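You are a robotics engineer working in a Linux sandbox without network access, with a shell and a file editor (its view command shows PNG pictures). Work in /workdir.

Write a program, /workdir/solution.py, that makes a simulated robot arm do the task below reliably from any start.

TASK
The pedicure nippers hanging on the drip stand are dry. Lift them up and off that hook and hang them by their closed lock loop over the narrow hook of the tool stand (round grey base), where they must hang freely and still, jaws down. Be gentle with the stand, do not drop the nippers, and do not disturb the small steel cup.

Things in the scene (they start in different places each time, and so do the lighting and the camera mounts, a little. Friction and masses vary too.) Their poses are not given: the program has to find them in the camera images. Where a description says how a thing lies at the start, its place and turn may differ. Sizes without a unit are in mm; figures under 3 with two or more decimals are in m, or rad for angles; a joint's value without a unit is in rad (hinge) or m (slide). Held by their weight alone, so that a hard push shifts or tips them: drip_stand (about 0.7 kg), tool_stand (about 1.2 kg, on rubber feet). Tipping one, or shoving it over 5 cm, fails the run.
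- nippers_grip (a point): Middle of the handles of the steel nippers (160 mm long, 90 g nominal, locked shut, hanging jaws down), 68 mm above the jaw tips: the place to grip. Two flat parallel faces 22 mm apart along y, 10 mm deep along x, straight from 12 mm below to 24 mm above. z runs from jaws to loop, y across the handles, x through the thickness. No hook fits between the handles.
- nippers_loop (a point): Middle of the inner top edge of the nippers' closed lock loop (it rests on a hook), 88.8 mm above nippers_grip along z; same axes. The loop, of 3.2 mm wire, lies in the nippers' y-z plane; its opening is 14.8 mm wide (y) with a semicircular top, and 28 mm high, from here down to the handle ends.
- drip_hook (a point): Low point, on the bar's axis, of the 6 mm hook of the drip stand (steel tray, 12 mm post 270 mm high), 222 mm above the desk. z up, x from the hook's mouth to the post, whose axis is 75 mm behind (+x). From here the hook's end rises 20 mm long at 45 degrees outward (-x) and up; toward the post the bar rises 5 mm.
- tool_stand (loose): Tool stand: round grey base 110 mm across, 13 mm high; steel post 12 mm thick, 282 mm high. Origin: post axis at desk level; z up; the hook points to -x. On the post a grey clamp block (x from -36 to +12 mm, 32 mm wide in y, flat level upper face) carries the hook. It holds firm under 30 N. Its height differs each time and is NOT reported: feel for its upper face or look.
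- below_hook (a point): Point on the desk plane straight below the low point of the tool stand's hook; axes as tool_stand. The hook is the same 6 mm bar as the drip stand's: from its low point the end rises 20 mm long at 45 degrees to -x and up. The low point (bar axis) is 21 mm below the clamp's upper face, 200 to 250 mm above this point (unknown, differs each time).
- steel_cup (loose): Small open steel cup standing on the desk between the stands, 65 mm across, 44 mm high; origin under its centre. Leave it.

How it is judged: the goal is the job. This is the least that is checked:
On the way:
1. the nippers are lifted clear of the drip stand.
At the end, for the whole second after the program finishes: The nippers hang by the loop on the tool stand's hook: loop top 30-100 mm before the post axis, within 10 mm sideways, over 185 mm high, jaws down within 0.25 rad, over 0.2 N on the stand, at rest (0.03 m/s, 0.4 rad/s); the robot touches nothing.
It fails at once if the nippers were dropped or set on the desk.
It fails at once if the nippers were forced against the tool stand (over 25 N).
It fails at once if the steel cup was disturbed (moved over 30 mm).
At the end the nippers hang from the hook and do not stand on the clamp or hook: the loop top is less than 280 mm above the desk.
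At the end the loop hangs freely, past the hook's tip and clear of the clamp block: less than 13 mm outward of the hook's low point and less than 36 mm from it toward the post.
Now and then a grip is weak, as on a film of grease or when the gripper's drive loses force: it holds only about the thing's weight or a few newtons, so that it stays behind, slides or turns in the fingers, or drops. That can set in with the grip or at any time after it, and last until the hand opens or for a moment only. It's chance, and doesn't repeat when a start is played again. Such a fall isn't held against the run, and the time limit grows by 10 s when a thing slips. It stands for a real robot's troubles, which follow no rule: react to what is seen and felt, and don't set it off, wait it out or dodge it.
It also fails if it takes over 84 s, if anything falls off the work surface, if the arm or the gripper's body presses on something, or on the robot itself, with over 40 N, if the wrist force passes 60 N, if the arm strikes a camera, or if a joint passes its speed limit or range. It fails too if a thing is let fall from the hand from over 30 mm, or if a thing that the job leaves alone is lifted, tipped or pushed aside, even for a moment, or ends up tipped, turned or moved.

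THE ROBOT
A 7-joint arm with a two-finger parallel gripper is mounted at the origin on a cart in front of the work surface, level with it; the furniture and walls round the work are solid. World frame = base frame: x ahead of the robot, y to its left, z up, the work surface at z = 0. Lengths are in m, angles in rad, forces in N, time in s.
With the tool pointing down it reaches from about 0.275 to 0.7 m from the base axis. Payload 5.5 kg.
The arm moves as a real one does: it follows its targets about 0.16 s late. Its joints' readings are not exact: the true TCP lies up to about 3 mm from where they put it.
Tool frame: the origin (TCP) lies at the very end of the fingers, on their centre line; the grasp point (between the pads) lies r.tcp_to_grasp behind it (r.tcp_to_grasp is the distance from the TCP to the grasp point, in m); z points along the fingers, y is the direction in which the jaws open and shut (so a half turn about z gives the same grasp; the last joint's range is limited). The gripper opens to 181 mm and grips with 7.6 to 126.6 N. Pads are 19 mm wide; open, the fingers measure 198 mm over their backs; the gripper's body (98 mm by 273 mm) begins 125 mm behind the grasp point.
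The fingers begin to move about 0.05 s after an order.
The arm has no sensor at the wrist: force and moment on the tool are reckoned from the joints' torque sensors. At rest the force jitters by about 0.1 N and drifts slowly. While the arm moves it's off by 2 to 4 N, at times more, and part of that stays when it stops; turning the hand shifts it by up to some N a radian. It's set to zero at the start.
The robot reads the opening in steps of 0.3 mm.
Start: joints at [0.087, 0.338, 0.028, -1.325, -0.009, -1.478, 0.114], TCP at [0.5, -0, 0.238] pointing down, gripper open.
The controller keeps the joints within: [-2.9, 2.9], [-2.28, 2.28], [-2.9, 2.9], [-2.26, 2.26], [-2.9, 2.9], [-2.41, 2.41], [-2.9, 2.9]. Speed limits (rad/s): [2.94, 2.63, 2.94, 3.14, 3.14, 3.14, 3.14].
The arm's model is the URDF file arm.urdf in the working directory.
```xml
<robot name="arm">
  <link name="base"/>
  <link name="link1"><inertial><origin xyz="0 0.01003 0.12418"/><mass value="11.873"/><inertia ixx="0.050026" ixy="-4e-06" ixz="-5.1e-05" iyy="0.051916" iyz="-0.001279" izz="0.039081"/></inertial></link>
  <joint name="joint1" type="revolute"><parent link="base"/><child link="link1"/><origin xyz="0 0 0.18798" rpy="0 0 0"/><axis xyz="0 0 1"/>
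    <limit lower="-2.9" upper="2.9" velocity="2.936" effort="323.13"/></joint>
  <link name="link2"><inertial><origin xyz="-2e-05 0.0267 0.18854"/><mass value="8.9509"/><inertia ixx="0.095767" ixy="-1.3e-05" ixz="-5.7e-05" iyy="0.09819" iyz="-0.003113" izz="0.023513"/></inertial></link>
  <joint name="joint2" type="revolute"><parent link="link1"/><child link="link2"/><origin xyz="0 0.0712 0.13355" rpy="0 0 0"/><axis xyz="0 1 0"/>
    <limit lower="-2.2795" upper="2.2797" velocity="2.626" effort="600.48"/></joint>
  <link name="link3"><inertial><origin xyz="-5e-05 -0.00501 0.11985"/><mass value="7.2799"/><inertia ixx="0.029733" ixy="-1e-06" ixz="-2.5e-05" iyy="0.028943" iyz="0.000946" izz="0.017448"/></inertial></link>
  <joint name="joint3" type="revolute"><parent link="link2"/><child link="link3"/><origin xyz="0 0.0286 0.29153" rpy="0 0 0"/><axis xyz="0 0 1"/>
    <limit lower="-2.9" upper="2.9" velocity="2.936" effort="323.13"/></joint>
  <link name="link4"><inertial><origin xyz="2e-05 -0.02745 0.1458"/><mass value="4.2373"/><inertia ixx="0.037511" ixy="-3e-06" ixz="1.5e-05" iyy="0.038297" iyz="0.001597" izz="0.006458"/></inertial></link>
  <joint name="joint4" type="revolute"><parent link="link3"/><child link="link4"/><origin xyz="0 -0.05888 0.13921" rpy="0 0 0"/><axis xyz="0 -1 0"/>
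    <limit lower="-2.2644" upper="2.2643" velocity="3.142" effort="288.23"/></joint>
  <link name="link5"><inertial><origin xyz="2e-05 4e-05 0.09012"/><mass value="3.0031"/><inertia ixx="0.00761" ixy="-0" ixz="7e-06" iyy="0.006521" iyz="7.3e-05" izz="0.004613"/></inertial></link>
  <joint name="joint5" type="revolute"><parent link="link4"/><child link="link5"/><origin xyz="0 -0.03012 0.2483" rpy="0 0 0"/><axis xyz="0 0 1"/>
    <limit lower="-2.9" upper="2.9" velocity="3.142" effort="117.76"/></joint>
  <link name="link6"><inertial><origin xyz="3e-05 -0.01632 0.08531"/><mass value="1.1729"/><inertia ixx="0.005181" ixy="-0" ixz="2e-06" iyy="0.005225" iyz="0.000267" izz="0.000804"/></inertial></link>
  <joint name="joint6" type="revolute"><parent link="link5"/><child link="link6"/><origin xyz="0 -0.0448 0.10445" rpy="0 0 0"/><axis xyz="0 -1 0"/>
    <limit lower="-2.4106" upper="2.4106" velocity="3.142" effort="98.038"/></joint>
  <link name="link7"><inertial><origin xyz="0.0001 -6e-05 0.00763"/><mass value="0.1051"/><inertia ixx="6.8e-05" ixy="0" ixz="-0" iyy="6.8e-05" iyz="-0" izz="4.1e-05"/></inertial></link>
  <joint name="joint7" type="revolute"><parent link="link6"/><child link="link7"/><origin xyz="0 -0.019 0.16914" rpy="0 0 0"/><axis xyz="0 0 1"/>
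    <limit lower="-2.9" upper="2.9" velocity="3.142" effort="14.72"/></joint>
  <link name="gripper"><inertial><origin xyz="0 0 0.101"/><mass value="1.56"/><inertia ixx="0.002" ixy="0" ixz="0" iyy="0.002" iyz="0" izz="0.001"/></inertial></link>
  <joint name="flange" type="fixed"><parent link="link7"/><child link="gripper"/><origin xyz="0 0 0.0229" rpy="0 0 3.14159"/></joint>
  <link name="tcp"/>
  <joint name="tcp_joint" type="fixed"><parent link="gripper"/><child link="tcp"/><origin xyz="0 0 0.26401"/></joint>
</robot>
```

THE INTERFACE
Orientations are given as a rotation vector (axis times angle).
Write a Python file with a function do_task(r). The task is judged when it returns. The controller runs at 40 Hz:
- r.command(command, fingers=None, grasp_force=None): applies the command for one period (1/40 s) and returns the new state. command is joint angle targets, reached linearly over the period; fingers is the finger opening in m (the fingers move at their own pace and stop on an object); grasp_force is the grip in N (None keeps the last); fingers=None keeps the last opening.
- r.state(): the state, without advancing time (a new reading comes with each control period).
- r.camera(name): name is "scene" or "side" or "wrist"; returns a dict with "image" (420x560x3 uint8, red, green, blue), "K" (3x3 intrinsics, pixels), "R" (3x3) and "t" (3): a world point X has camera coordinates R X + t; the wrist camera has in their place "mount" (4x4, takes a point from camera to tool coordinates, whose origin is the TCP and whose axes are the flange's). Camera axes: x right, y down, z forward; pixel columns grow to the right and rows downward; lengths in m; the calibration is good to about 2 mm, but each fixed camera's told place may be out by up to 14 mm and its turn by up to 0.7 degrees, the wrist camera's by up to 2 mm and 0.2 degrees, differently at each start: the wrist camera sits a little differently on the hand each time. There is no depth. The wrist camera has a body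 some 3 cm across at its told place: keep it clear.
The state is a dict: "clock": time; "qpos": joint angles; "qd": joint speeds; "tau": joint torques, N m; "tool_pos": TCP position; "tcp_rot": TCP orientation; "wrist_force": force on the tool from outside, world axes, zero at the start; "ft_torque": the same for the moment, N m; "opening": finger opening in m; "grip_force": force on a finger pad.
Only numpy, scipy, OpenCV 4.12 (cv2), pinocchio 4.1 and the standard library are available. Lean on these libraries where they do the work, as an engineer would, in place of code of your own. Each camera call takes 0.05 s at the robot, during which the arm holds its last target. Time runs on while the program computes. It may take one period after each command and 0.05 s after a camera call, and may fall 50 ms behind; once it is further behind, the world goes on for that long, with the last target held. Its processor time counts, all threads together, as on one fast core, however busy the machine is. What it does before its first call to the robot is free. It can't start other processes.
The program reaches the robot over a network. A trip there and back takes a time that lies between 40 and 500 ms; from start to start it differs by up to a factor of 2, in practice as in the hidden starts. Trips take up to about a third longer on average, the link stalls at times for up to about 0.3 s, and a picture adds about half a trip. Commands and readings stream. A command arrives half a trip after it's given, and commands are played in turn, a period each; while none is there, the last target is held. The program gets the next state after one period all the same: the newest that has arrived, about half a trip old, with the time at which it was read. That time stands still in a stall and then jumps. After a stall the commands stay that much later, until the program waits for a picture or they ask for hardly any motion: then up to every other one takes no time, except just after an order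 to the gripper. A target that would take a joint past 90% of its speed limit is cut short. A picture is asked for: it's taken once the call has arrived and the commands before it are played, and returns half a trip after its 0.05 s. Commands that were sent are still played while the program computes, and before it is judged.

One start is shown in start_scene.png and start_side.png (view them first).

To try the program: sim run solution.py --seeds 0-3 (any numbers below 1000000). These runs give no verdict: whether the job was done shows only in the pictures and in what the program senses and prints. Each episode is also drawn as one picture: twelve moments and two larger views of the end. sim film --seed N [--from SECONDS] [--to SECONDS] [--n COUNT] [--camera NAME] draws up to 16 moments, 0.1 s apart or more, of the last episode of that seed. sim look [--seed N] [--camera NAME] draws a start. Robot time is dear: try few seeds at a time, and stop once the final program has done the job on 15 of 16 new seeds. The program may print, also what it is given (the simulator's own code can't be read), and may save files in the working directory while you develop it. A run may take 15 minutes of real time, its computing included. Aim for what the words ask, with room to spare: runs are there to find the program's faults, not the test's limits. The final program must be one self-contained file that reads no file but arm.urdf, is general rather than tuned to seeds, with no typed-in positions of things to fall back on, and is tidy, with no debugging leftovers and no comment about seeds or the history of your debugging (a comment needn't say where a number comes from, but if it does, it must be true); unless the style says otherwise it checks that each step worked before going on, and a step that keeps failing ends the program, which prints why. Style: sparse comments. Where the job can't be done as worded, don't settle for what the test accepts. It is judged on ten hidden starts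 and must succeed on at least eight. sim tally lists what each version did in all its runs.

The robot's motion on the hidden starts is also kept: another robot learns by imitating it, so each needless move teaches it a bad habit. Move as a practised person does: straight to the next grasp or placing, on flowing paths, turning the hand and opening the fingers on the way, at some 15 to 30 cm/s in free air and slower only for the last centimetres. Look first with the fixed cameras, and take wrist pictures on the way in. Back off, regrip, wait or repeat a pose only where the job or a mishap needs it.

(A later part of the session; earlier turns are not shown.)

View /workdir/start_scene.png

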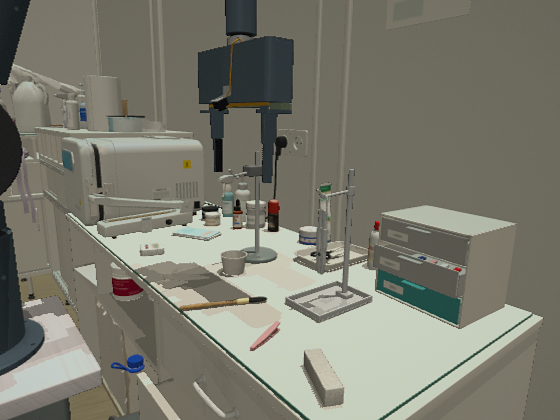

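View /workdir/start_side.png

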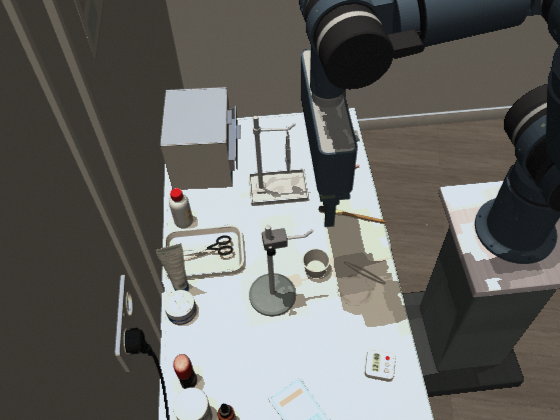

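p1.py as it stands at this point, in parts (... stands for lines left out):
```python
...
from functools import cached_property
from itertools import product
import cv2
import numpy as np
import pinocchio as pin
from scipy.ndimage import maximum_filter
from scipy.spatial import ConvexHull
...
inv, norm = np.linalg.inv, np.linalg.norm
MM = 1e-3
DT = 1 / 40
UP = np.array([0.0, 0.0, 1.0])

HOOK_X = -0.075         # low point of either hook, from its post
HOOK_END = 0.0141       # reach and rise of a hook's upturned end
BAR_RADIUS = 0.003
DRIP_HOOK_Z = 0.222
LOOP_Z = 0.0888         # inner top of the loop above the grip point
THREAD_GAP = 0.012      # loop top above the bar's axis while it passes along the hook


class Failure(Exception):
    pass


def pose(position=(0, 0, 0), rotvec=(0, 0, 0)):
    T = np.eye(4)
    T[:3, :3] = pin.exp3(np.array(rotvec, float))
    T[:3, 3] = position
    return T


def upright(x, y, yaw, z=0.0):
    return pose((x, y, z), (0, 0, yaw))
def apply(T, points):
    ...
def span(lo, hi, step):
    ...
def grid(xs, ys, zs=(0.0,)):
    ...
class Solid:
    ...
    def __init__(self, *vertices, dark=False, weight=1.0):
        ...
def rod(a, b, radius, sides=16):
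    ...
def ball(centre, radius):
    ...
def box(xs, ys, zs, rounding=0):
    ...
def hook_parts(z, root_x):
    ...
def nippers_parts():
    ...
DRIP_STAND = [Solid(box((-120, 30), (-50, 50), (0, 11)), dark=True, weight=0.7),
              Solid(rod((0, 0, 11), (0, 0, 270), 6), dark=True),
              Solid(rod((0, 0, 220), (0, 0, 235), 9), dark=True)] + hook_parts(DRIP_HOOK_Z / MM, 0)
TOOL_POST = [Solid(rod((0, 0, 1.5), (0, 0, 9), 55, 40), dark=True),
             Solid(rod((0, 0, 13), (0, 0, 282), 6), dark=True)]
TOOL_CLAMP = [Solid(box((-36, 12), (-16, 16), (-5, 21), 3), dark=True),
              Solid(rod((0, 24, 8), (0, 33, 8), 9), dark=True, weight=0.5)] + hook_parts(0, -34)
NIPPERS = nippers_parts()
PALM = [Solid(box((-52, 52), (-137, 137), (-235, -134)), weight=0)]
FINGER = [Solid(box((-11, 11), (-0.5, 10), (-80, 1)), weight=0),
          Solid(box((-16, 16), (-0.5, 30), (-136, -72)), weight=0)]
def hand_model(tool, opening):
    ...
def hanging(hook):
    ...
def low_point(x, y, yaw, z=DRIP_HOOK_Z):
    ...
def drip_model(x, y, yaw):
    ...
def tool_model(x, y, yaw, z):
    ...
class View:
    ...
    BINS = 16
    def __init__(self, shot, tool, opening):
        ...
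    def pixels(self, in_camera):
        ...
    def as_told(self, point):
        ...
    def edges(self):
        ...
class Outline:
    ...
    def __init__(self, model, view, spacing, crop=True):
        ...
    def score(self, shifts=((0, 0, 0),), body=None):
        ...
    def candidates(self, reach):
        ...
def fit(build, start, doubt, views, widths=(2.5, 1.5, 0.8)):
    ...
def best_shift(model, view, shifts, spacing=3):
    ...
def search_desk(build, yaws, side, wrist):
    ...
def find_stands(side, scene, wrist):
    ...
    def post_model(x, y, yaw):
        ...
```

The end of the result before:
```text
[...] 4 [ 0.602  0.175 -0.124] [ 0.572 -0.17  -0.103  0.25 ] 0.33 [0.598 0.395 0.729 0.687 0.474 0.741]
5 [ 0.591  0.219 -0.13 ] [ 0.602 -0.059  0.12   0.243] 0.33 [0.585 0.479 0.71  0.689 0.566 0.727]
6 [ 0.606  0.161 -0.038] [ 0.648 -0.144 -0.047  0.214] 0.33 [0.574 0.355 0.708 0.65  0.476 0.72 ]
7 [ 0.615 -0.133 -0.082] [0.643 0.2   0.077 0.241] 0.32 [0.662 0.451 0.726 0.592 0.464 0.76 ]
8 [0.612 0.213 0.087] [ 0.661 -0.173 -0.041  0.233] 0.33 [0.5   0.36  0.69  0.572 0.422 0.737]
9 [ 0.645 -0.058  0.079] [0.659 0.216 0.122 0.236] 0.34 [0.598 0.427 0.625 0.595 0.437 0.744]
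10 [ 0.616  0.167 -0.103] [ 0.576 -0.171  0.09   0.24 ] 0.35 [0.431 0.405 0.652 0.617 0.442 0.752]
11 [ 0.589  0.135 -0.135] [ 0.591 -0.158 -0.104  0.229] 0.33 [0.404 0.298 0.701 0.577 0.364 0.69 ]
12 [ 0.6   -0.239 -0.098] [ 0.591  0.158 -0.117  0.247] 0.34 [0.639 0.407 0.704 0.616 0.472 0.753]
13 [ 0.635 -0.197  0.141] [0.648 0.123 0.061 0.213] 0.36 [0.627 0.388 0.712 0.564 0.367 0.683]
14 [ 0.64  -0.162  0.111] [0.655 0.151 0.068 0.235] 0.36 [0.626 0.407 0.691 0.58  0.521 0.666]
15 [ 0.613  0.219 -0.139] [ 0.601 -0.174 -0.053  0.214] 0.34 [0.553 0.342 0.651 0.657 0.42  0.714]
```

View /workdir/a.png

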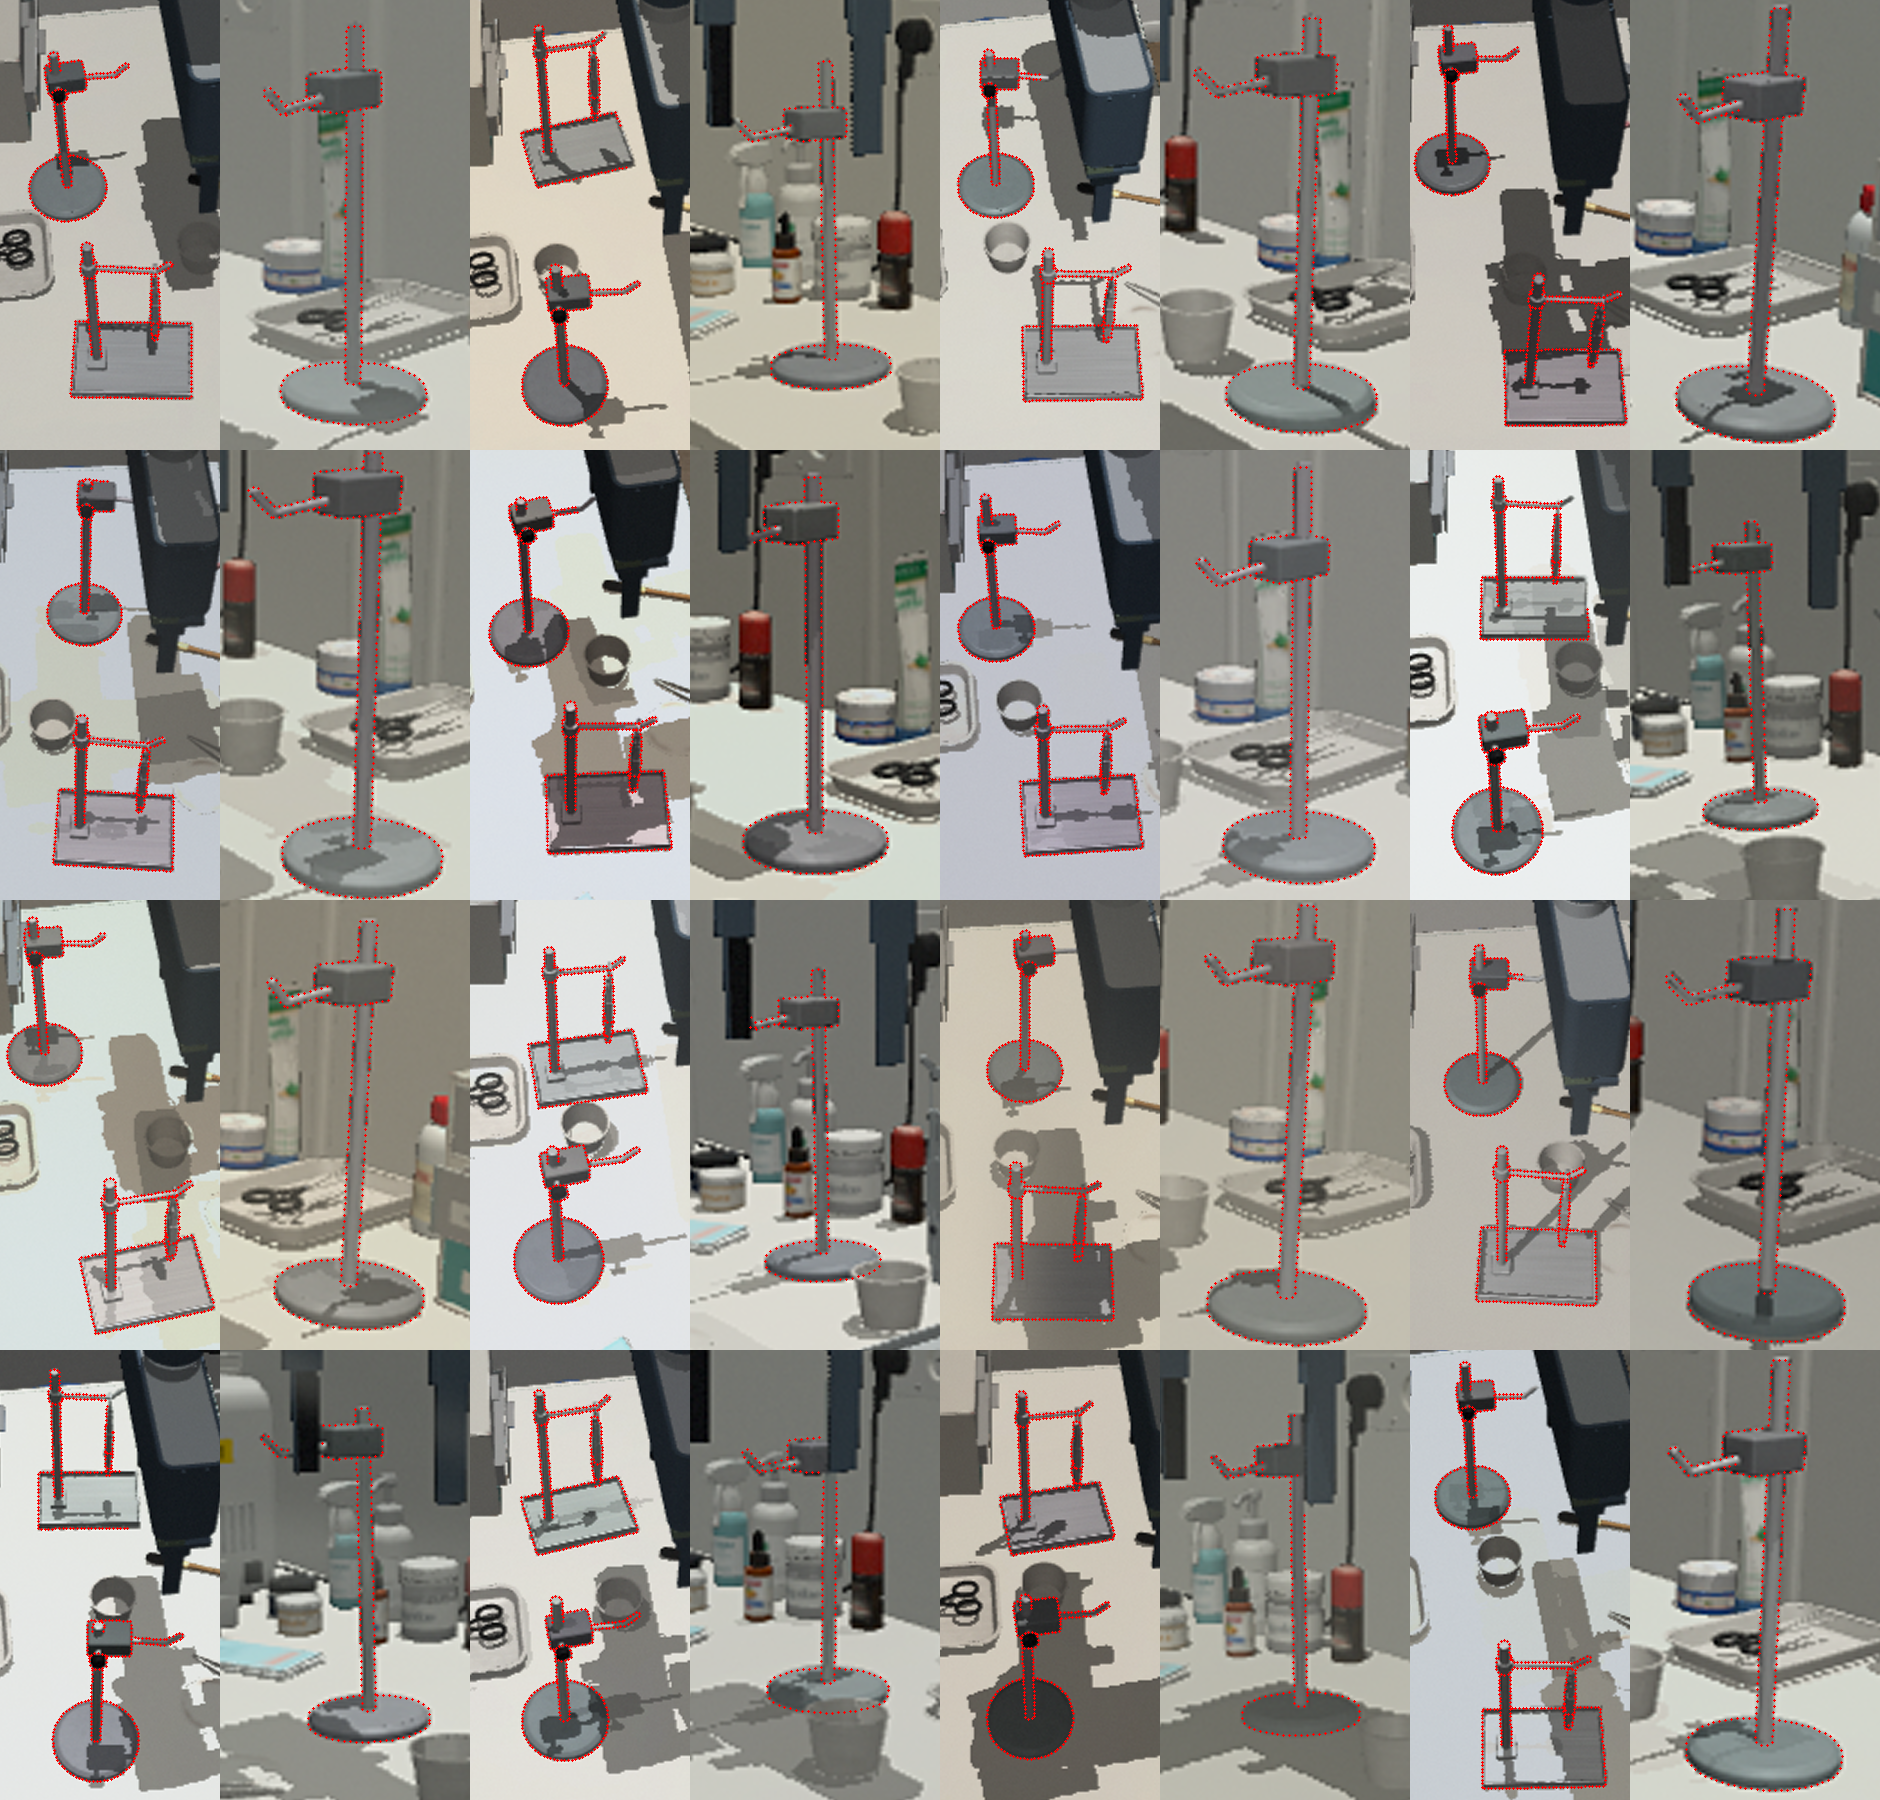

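```bash
cd /workdir; cat > p3.py <<'E'


# ---------------------------------------------------------------- motion
# A stance is (x, y, z, yaw, lean) of the TCP; with lean > 0 the fingers point down and ahead.

def tool_pose(stance):
    x, y, z, yaw, lean = stance
    return upright(x, y, yaw, z) @ pose(rotvec=(0, -lean, 0)) @ np.diag([1.0, -1, -1, 1])


def stance_for(point_in_tool, target, yaw, lean):
    return np.r_[target - apply(tool_pose((0, 0, 0, yaw, lean)), point_in_tool), yaw, lean]


def blend(start, legs, rounding):
    """Stances, one per period, through (stance, speed) legs, rounded off over that many seconds."""
    stances, times = [start], [0.0]
    for stance, speed in legs:
        step = stance - stances[-1]
        times.append(times[-1] + max(norm(step[:3]) / speed, norm(step[3:]) / TURN_SPEED, DT))
        stances.append(stance)
    window = np.hanning(round(rounding / DT) + 2)[1:-1]
    clock = DT * np.arange(2 - len(window), np.ceil(times[-1] / DT) + len(window))
    return np.transpose([np.convolve(np.interp(clock, times, column), window / window.sum(), "valid")
                         for column in np.transpose(stances)])


def clearance(stance, opening, obstacles):
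    return min((apply(inv(T), obstacles) @ part.planes[:, :3].T + part.planes[:, 3]).max(1).min()
               for parts, T in hand_model(tool_pose(stance), opening) for part in parts)


def obstacle_points(model):
    parts = [apply(T, part.vertices) for parts, T in model for part in parts]
    spines = [np.linspace(V[V[:, 2].argmin()], V[V[:, 2].argmax()], 20) for V in parts]
    return np.vstack(parts + spines)


def route(start, goal, opening, obstacles):
    """The least bowed path to the goal on which the closing hand keeps clear of the obstacles."""
    wanted = min(0.015, clearance(start, opening, obstacles) - MM, clearance(goal, OPEN, obstacles) - MM)
    tried = []
    for back, up, share in sorted(product((0, 0.03, 0.06), (0, 0.04, 0.08), (0.5, 0.2)),
                                  key=lambda bow: np.hypot(*bow[:2])):
        via = start + share * (goal - start) + (-back, 0, up, 0, 0)
        path = blend(start, [(via, TRAVEL), (goal, TRAVEL)], 0.5)
        gap = min(clearance(path[i], max(OPEN, opening - FINGER_SPEED * DT * i), obstacles)
                  for i in range(6, len(path), 3))
        if gap >= wanted:
            return path
        tried.append((gap, path))
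    gap, path = max(tried, key=lambda item: item[0])
    if gap < 0.003:
        raise Failure("there is no clear way to the nippers")
    return path


class Arm:
    def __init__(self, r):
        self.model = pin.buildModelFromUrdf("arm.urdf")
        self.data = self.model.createData()
        self.tcp = self.model.getFrameId("tcp")
        self.r = r
        self.state = r.state()
        self.q = np.array(self.state["qpos"])
        ahead = pin.exp3(np.array(self.state["tcp_rot"]))[:, 0]
        self.stance = np.r_[self.state["tool_pos"], np.arctan2(ahead[1], ahead[0]), np.arcsin(ahead[2])]

    def solve(self, stance, q, rounds=2):
        """Joint angles for a stance with joint 3 held, or None if it is out of reach."""
        goal = tool_pose(stance)
        for _ in range(rounds):
            J = pin.computeFrameJacobian(self.model, self.data, q, self.tcp, pin.LOCAL_WORLD_ALIGNED)
            now = pin.updateFramePlacement(self.model, self.data, self.tcp)
            error = np.r_[goal[:3, 3] - now.translation, pin.log3(goal[:3, :3] @ now.rotation.T)]
            J[:, 2] = 0
            q = q + J.T @ np.linalg.solve(J @ J.T + 1e-6 * np.eye(6), error)
        return q if norm(error) < 0.002 and (abs(q) < self.model.upperPositionLimit - 0.03).all() else None

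    def reaches(self, stance):
        return self.solve(stance, self.q, 12) is not None

    def follow(self, path, fingers=None, force_limit=15.0):
        """Play a path; stop and return False if the hand meets resistance."""
        joints = [self.q]
        for stance in path:
            joints.append(self.solve(stance, joints[-1]))
            if joints[-1] is None:
                raise Failure("the path leaves the arm's reach")
        rest = np.array(self.state["wrist_force"])
        strained = 0
        for self.stance, self.q in zip(path, joints[1:]):
            self.state = self.r.command(self.q, fingers)
            strained = strained + 1 if norm(self.state["wrist_force"] - rest) > force_limit else 0
            if strained >= 3:
                return False
        return True

    def hold(self, seconds, until=lambda state: False, fingers=None, force=None):
        for _ in range(round(seconds / DT)):
            self.state = self.r.command(self.q, fingers, force)
            if until(self.state):
                return True
        return False

    def look(self, *cameras, settle=0.2):
        self.hold(settle)
        shots = [self.r.camera(name) for name in cameras]
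        self.state = self.r.state()
        tool = pose(self.state["tool_pos"], self.state["tcp_rot"])
        return [View(shot, tool, self.state["opening"]) for shot in shots]
E
python3 - <<'E'
s=open('/workdir/p1.py').read()
s=s.replace('''along the hook

''','''along the hook

LEAN = 0.33
OPEN = 0.055
GRIP_FORCE = 40.0
FINGER_SPEED = 0.1
TRAVEL, NEAR, FINE = 0.25, 0.12, 0.05
TURN_SPEED = 0.8

''',1);open('/workdir/p1.py','w').write(s)
E
cat > p4a.py <<'E'

def do_task(r):
    arm=Arm(r); pad=np.array([0,0,-r.tcp_to_grasp])
    side,scene,wrist=arm.look('side','scene','wrist',settle=0)
    drip,tool=find_stands(side,scene,wrist);print(drip,tool)
    N=hanging(low_point(*drip))
    look=stance_for(pad,apply(N,(-.04,0,.035)),drip[2],LEAN)
    arm.follow(route(arm.stance,look,arm.state['opening'],obstacle_points(drip_model(*drip)+tool_model(*tool))),OPEN)
    w,=arm.look('wrist')
    w.T=w.T@pose(best_shift(drip_model(*drip),w,grid(span(-.01,.01,.001),span(-.01,.01,.001)))[1])
    drip=fit(lambda x:drip_model(*x),drip,[.003,.003,.02],[w]);N=hanging(low_point(*drip))
    g=w.as_told(N[:3,3]);print(drip,g-N[:3,3]);g[2]=N[2,3]
    st=stance_for(pad,g,drip[2],LEAN)
    arm.follow(blend(arm.stance,[(st,NEAR)],.3))
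    arm.hold(2,lambda s:s['grip_force']>20,0.,GRIP_FORCE)
    arm.look('wrist','scene')
    loop=apply(inv(tool_pose(st)),g+UP*LOOP_Z)
    H=upright(*g[:2],drip[2],DRIP_HOOK_Z)@pose((-.0015,0,0))
    at=lambda H,yaw,x,z:stance_for(loop,apply(H,(x,0,z)),yaw,LEAN)
    arm.follow(blend(arm.stance,[(at(H,drip[2],0,.012),FINE),(at(H,drip[2],-.007,.019),FINE)],.25))
    arm.look('wrist','scene')
    H2=low_point(*tool)
    arm.follow(blend(arm.stance,[(at(H,drip[2],-.015,.027),FINE),(at(H,drip[2],-.035,.029),.08),(at(H2,tool[2],-.04,.03),TRAVEL)],.35))
    w,sc=arm.look('wrist','scene')
    w.T=w.T@pose(best_shift(tool_model(*tool),w,grid(span(-.01,.01,.001),span(-.01,.01,.001)))[1])
    t2=fit(lambda x:tool_model(*x),tool,[.003,.003,.02,.001],[w]);H2=low_point(*t2);p=w.as_told(H2[:3,3]);print(t2,p-H2[:3,3]);H2[:2,3]=p[:2];H2[2,3]=tool[3];y=t2[2]
    print(arm.follow(blend(arm.stance,[(at(H2,y,-.0141,.0261),FINE),(at(H2,y,0,.012),FINE),(at(H2,y,.0015,.004),.03)],.25)))
    arm.look('wrist','scene')
    arm.hold(.4,fingers=OPEN)
    arm.follow(blend(arm.stance,[(at(H2,y,-.05,.04),NEAR)],.3))
    for i in range(8): arm.look('wrist','scene',settle=0.2*(i==0))
E
cat > dev.py <<'E'


_task=do_task
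def do_task(r):
    import pickle
    np.set_printoptions(precision=4,suppress=True,linewidth=160)
    log={'shots':[],'st':[]}
    class R:
        tcp_to_grasp=0.0115
        def state(s): return r.state()
        def command(s,q,f=None,g=None):
            st=r.command(q,f,g);log['st'].append(dict(st,cmd=q,f=f));return st
        def camera(s,n):
            c=r.camera(n);log['shots'].append((n,c,r.state()));return c
    try: _task(R())
    finally:
        tag='%05d'%int(abs(log['shots'][0][1]['t'][0])*1e6%1e5);print('tag',tag,'end',r.state()['clock'])
        pickle.dump(log,open('/workdir/data/run_%s.pkl'%tag,'wb'))
E
cat p1.py p3.py p4a.py dev.py > try1.py; sim run try1.py --seeds 0-2
```

```text
seed 0: ran (14.0 s, 0.43 s of it while the program computed)
  peaks (forces smoothed over 0.04 s; joint_speed as a share of its limit): {'wrist_N': 2.1, 'joint_speed': 0.37}
  printed:
    [ 0.6394  0.148  -0.1402] [ 0.655  -0.1246  0.0714  0.2301]
    [ 0.6415  0.1487 -0.1401] [-0.0027 -0.0013 -0.0027]
    [ 0.6564 -0.1245  0.0726  0.2293] [ 0.0007 -0.002  -0.0031]
    True
    tag 56129 end 12.675
seed 1: ran (15.52 s, 0.43 s of it while the program computed)
  peaks (forces smoothed over 0.04 s; joint_speed as a share of its limit): {'wrist_N': 2.52, 'joint_speed': 0.33}
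  printed:
    [ 0.6211 -0.2213  0.1367] [ 0.6393  0.1582 -0.0285  0.2216]
    [ 0.6225 -0.221   0.1415] [-0.0019  0.     -0.0028]
    [ 0.6391  0.1588 -0.0212  0.2222] [-0.      0.0001 -0.0015]
    True
    tag 56596 end 14.1917
seed 2: ran (14.72 s, 0.47 s of it while the program computed)
  peaks (forces smoothed over 0.04 s; joint_speed as a share of its limit): {'wrist_N': 2.22, 'joint_speed': 0.37}
  printed:
    [ 0.5674  0.1529 -0.1207] [ 0.5981 -0.139  -0.1438  0.2363]
    [ 0.5703  0.154  -0.122 ] [-0.0013 -0.0015 -0.0046]
    [ 0.5995 -0.1382 -0.1361  0.235 ] [ 0.0017 -0.0025 -0.0019]
    True
    tag 93358 end 13.4
seed 0 drawn, picture: /workdir/pics/film_20_0.png
seed 1 drawn, picture: /workdir/pics/film_20_1.png
seed 2 drawn, picture: /workdir/pics/film_20_2.png
3 run
```

View /workdir/pics/film_20_1.png

```bash
cd /workdir; cat > t2.py <<'E'
import p1 as S,pickle,time,numpy as np,cv2
np.set_printoptions(precision=3,suppress=True,linewidth=160)
rows=[]
for tag in ('56129','56596','93358'):
    L=pickle.load(open(f'data/run_{tag}.pkl','rb'))
    W=[c['image'] for n,c,s in L['shots'] if n=='wrist']
    rows.append(np.hstack([cv2.resize(w[60:310,195:315,::-1],None,fx=2.5,fy=2.5,interpolation=2) for w in W[1:7]]))
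cv2.imwrite('a.png',cv2.convertScaleAbs(np.vstack(rows),alpha=1.3))
for s in L['st'][::4]: print(round(s['clock'],3),s['tool_pos']*1e3,s['f'],round(s['opening'],4),round(s['grip_force'],1),s['wrist_force'],s['ft_torque'],abs(s['qd']).max().round(3))
E
python3 t2.py
```

View /workdir/a.png

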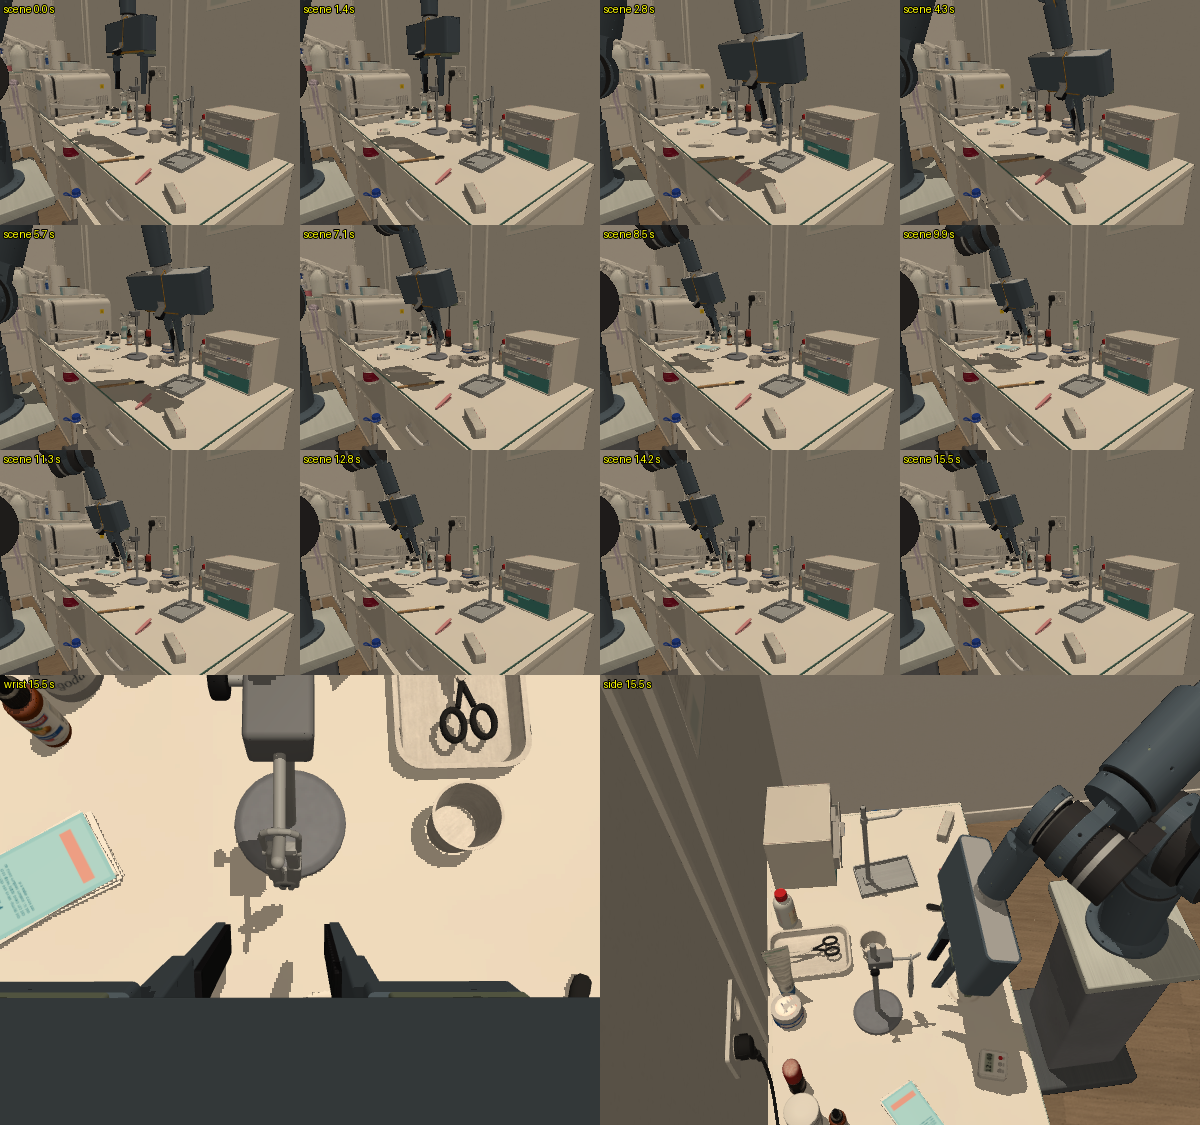

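```text
0.983 [499.717   0.051 238.052] 0.055 0.1809 0.0 [-0.022 -0.044  0.048] [-0.003 -0.001  0.006] 0.001
1.075 [499.716   0.05  238.051] 0.055 0.1806 0.0 [ 0.034 -0.104  0.071] [ 0.005 -0.005  0.005] 0.0
1.183 [499.715   0.053 238.059] 0.055 0.1642 0.0 [ 0.099 -0.125 -0.261] [-0.008 -0.008 -0.008] 0.003
1.283 [499.707   0.549 237.774] 0.055 0.1429 0.0 [ 1.243 -0.57   0.968] [-0.103 -0.056  0.01 ] 0.183
1.383 [495.432   5.15  234.071] 0.055 0.1213 0.0 [ 3.257 -1.146  0.246] [-0.12  -0.017  0.144] 0.533
1.483 [485.781  15.521 228.677] 0.055 0.0994 0.0 [ 2.402 -3.332 -0.938] [ 0.093 -0.013  0.114] 0.857
1.583 [471.836  29.63  222.793] 0.055 0.0778 0.0 [ 0.66  -2.854  0.955] [-0.015  0.059  0.054] 1.021
1.683 [456.082  46.058 216.629] 0.055 0.0593 0.0 [-1.168 -2.072 -0.044] [ 0.087  0.124 -0.036] 1.014
1.775 [443.124  61.782 210.486] 0.055 0.0556 0.0 [-0.933 -1.718 -0.854] [0.134 0.267 0.031] 0.912
1.875 [434.439  79.613 203.106] 0.055 0.055 0.0 [-0.081 -3.213 -0.248] [0.146 0.434 0.136] 1.011
1.983 [434.109 100.132 194.072] 0.055 0.055 0.0 [ 0.341 -1.501  0.311] [0.067 0.499 0.129] 1.117
2.083 [440.258 119.948 185.586] 0.055 0.055 0.0 [-0.977 -2.314 -0.128] [0.146 0.411 0.001] 1.165
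2.175 [447.308 137.554 178.327] 0.055 0.055 0.0 [ 0.06  -2.696  1.048] [0.154 0.489 0.098] 1.056
2.283 [453.078 153.934 169.894] 0.055 0.055 0.0 [-1.225  0.557  0.191] [ 0.143  0.492 -0.05 ] 0.704
2.383 [455.863 162.508 165.016] None 0.055 0.0 [-0.394 -0.868  0.834] [0.105 0.586 0.06 ] 0.341
2.483 [457.694 165.666 163.501] None 0.055 0.0 [-0.18  -1.321 -0.744] [0.211 0.513 0.064] 0.13
2.717 [458.996 165.666 161.848] None 0.055 0.0 [ 0.104 -1.734  0.578] [0.069 0.568 0.064] 0.017
2.825 [458.82  165.678 161.094] None 0.055 0.0 [ 0.342 -1.224  0.602] [0.067 0.581 0.066] 0.012
2.925 [459.22  166.133 160.463] None 0.055 0.0 [ 0.143 -1.242 -0.052] [0.092 0.569 0.051] 0.047
3.025 [461.291 167.576 157.969] None 0.055 0.0 [-0.276 -1.594  0.293] [0.215 0.582 0.101] 0.133
3.125 [466.166 166.281 151.422] None 0.055 0.0 [-0.321 -1.362  0.45 ] [0.175 0.552 0.055] 0.226
3.225 [472.643 162.793 141.858] None 0.055 0.0 [-0.448 -1.582  0.798] [-0.02   0.658  0.035] 0.272
3.325 [482.629 161.372 134.38 ] None 0.055 0.0 [ 0.762 -1.617  1.773] [0.002 0.584 0.075] 0.26
3.417 [491.035 160.547 128.746] None 0.055 0.0 [ 2.514 -1.252  0.204] [0.092 0.555 0.181] 0.199
3.517 [496.088 159.689 124.688] 0.0 0.055 0.0 [ 1.241 -2.974  0.732] [0.072 0.563 0.125] 0.08
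3.625 [498.306 160.    124.29 ] 0.0 0.0447 0.0 [ 1.065 -2.896  2.418] [0.012 0.6   0.145] 0.022
3.725 [499.094 160.614 124.707] 0.0 0.0243 0.0 [ 0.508 -2.754  1.631] [0.083 0.598 0.114] 0.007
3.825 [499.319 160.802 124.842] None 0.0216 40.0 [ 0.1   -2.507  1.39 ] [0.019 0.667 0.068] 0.002
3.925 [499.43  160.898 124.912] None 0.0216 40.0 [ 0.217 -2.51   1.429] [0.005 0.685 0.091] 0.001
4.3 [499.604 161.029 125.039] None 0.0216 40.0 [ 0.513 -2.707  1.495] [0.009 0.701 0.106] 0.001
4.4 [499.632 161.051 125.062] None 0.0216 40.0 [ 0.814 -2.55   1.584] [-0.021  0.741  0.138] 0.003
4.5 [500.149 161.392 125.486] None 0.0216 40.0 [ 0.428 -1.664  1.065] [-0.049  0.744  0.09 ] 0.023
4.592 [500.879 161.272 127.538] None 0.0216 40.0 [ 0.798 -0.706  1.579] [-0.056  0.726  0.1  ] 0.123
4.7 [500.158 159.457 132.265] None 0.0216 40.0 [ 2.051 -2.34   0.821] [0.046 0.674 0.191] 0.124
4.8 [497.609 159.404 136.715] None 0.0216 40.0 [ 2.768 -1.518 -0.629] [0.115 0.708 0.221] 0.111
4.9 [494.933 160.707 140.506] None 0.0216 40.0 [ 2.342 -1.806 -0.198] [0.127 0.733 0.244] 0.078
4.992 [493.519 161.855 142.275] None 0.0216 40.0 [ 1.898 -1.3   -0.255] [0.128 0.696 0.198] 0.027
5.375 [492.074 162.357 142.129] None 0.0216 40.0 [ 1.792 -1.341 -0.349] [0.093 0.699 0.157] 0.003
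5.483 [492.017 162.388 142.112] None 0.0216 40.0 [ 1.69  -1.283 -0.199] [0.078 0.706 0.157] 0.003
5.583 [491.784 162.368 142.049] None 0.0216 40.0 [ 1.499 -1.16  -0.007] [0.068 0.665 0.129] 0.014
5.683 [490.601 162.276 142.025] None 0.0216 40.0 [ 1.79  -1.566 -0.275] [0.039 0.695 0.168] 0.05
5.783 [488.661 162.794 144.227] None 0.0216 40.0 [ 1.483 -1.52   0.674] [-0.033  0.733  0.133] 0.091
5.883 [486.252 164.47  148.627] None 0.0216 40.0 [ 1.258 -1.563  0.894] [0.085 0.56  0.099] 0.134
5.975 [480.321 165.103 150.498] None 0.0216 40.0 [ 0.313 -0.499  0.696] [0.028 0.612 0.027] 0.148
6.083 [471.79  164.076 151.007] None 0.0216 40.0 [ 0.213  2.218 -0.827] [0.153 0.732 0.079] 0.171
6.183 [466.642 156.684 151.895] None 0.0216 40.0 [ 0.248  3.226 -0.858] [0.331 0.658 0.112] 0.349
6.283 [464.275 138.904 152.617] None 0.0216 40.0 [ 0.397 -1.102 -2.128] [0.326 0.683 0.151] 0.557
6.383 [465.853 116.173 154.164] None 0.0216 40.0 [-0.297 -0.466 -1.371] [0.187 0.585 0.018] 0.694
6.483 [467.922  91.673 155.661] None 0.0216 40.0 [-2.378 -0.761 -1.956] [ 0.177  0.473 -0.165] 0.734
6.583 [469.922  67.993 156.956] None 0.0216 40.0 [-0.659 -0.016 -1.031] [ 0.123  0.591 -0.03 ] 0.805
6.675 [471.704  45.955 158.   ] None 0.0216 40.0 [ 0.481  0.033 -0.824] [0.166 0.545 0.027] 0.857
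6.783 [471.677  18.749 157.6  ] None 0.0216 40.0 [ 1.886 -1.124 -0.806] [0.152 0.61  0.154] 0.896
6.875 [470.093  -4.417 156.173] None 0.0216 40.0 [-0.045  0.737 -0.695] [-0.048  0.782  0.011] 0.912
6.983 [473.172 -30.519 159.051] None 0.0216 40.0 [-0.526 -0.492  0.19 ] [ 0.035  0.641 -0.023] 0.917
7.075 [477.435 -52.546 162.602] None 0.0216 40.0 [-1.276 -1.502 -2.397] [ 0.276  0.507 -0.037] 0.909
7.183 [480.729 -78.88  164.732] None 0.0216 40.0 [-2.416 -0.046  1.114] [-0.088  0.585 -0.201] 0.84
7.283 [ 482.437 -100.83   165.525] None 0.0216 40.0 [-1.649 -1.837  0.348] [-0.109  0.571 -0.16 ] 0.603
7.383 [ 483.315 -115.008  165.678] None 0.0216 40.0 [ 0.206  0.073 -1.295] [-0.116  0.585 -0.113] 0.292
7.483 [ 484.201 -120.145  165.951] None 0.0216 40.0 [-1.272  0.633 -1.85 ] [ 0.02   0.574 -0.145] 0.114
7.867 [ 487.615 -122.065  166.544] None 0.0216 40.0 [-1.435 -0.076 -1.787] [ 0.15   0.531 -0.105] 0.011
7.967 [ 487.769 -122.511  166.529] None 0.0216 40.0 [-1.339 -0.424 -1.599] [ 0.159  0.559 -0.076] 0.008
8.067 [ 488.582 -122.937  166.641] None 0.0216 40.0 [-1.53   0.392 -1.008] [ 0.096  0.615 -0.094] 0.041
8.167 [ 491.352 -123.656  166.615] None 0.0216 40.0 [-1.739 -0.722 -0.82 ] [ 0.136  0.588 -0.089] 0.088
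8.267 [ 495.327 -124.599  165.827] None 0.0216 40.0 [-2.693 -0.894 -1.092] [ 0.144  0.531 -0.158] 0.119
8.358 [ 499.361 -125.533  164.766] None 0.0216 40.0 [-1.808 -0.795 -1.171] [ 0.14   0.556 -0.101] 0.123
8.467 [ 504.418 -126.641  163.782] None 0.0216 40.0 [ 0.557 -1.231 -1.324] [0.163 0.625 0.074] 0.118
8.567 [ 509.294 -127.672  163.219] None 0.0216 40.0 [-1.05  -1.917 -1.517] [ 0.206  0.537 -0.022] 0.116
8.667 [ 513.534 -128.564  162.164] None 0.0216 40.0 [-0.194 -2.188 -0.257] [0.13  0.547 0.021] 0.114
8.767 [ 516.994 -129.173  159.705] None 0.0216 40.0 [-0.87  -2.614 -1.657] [0.233 0.548 0.013] 0.113
8.867 [ 521.105 -129.728  156.618] None 0.0216 40.0 [ 0.487 -1.704  0.269] [0.075 0.662 0.086] 0.115
8.958 [ 524.531 -130.19   153.489] None 0.0216 40.0 [ 0.925 -1.071 -1.719] [0.175 0.625 0.095] 0.114
9.067 [ 528.102 -130.665  149.74 ] None 0.0216 40.0 [ 0.122 -0.769 -0.796] [0.102 0.58  0.004] 0.096
9.167 [ 530.46  -130.971  146.775] None 0.0216 40.0 [-0.305 -2.519 -0.821] [0.156 0.63  0.06 ] 0.084
9.267 [ 533.134 -131.341  145.319] None 0.0216 40.0 [-0.171 -2.126 -1.478] [0.203 0.591 0.045] 0.076
9.367 [ 535.127 -131.625  144.484] None 0.0216 40.0 [-0.71  -1.54  -0.626] [ 0.114  0.589 -0.018] 0.042
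9.458 [ 535.465 -131.663  143.721] None 0.0216 40.0 [-0.582 -2.19   0.27 ] [0.101 0.58  0.01 ] 0.029
9.917 [ 532.352 -131.78   141.084] 0.055 0.0216 40.0 [-0.894 -2.01  -0.066] [ 0.095  0.614 -0.021] 0.003
10.008 [ 532.282 -131.823  141.03 ] 0.055 0.0264 0.0 [-0.837 -1.899  0.927] [0.079 0.536 0.008] 0.004
10.117 [ 532.238 -131.857  140.958] 0.055 0.0468 0.0 [-0.646 -2.056  0.644] [0.099 0.547 0.005] 0.005
10.208 [ 532.072 -131.845  140.609] 0.055 0.0538 0.0 [-0.714 -2.077  0.627] [0.098 0.533 0.011] 0.005
10.317 [ 531.987 -131.725  140.406] None 0.055 0.0 [-0.514 -2.297  0.336] [0.135 0.524 0.023] 0.007
10.417 [ 532.029 -131.41   140.379] None 0.055 0.0 [-0.601 -2.364  0.547] [0.131 0.525 0.024] 0.004
10.508 [ 531.482 -131.202  139.937] None 0.055 0.0 [-0.593 -2.468  0.423] [0.155 0.477 0.012] 0.025
10.617 [ 527.758 -130.676  140.239] None 0.055 0.0 [ 1.107 -2.432 -1.292] [0.169 0.431 0.06 ] 0.153
10.717 [ 519.14  -129.524  145.83 ] None 0.055 0.0 [ 2.493 -0.055 -1.107] [0.11  0.612 0.169] 0.306
10.817 [ 510.617 -128.429  155.363] None 0.055 0.0 [ 0.46  -2.692 -0.802] [0.248 0.522 0.107] 0.339
10.917 [ 501.554 -127.228  164.198] None 0.055 0.0 [ 1.181 -3.35  -0.861] [0.245 0.537 0.156] 0.305
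11.008 [ 493.136 -125.155  170.42 ] None 0.055 0.0 [ 0.857 -3.428 -0.252] [0.296 0.601 0.22 ] 0.259
11.117 [ 485.954 -124.134  175.801] None 0.055 0.0 [ 0.379 -1.357  0.946] [0.114 0.653 0.13 ] 0.141
11.217 [ 483.122 -124.116  177.554] None 0.055 0.0 [ 0.647 -1.085  0.913] [0.095 0.617 0.108] 0.03
```

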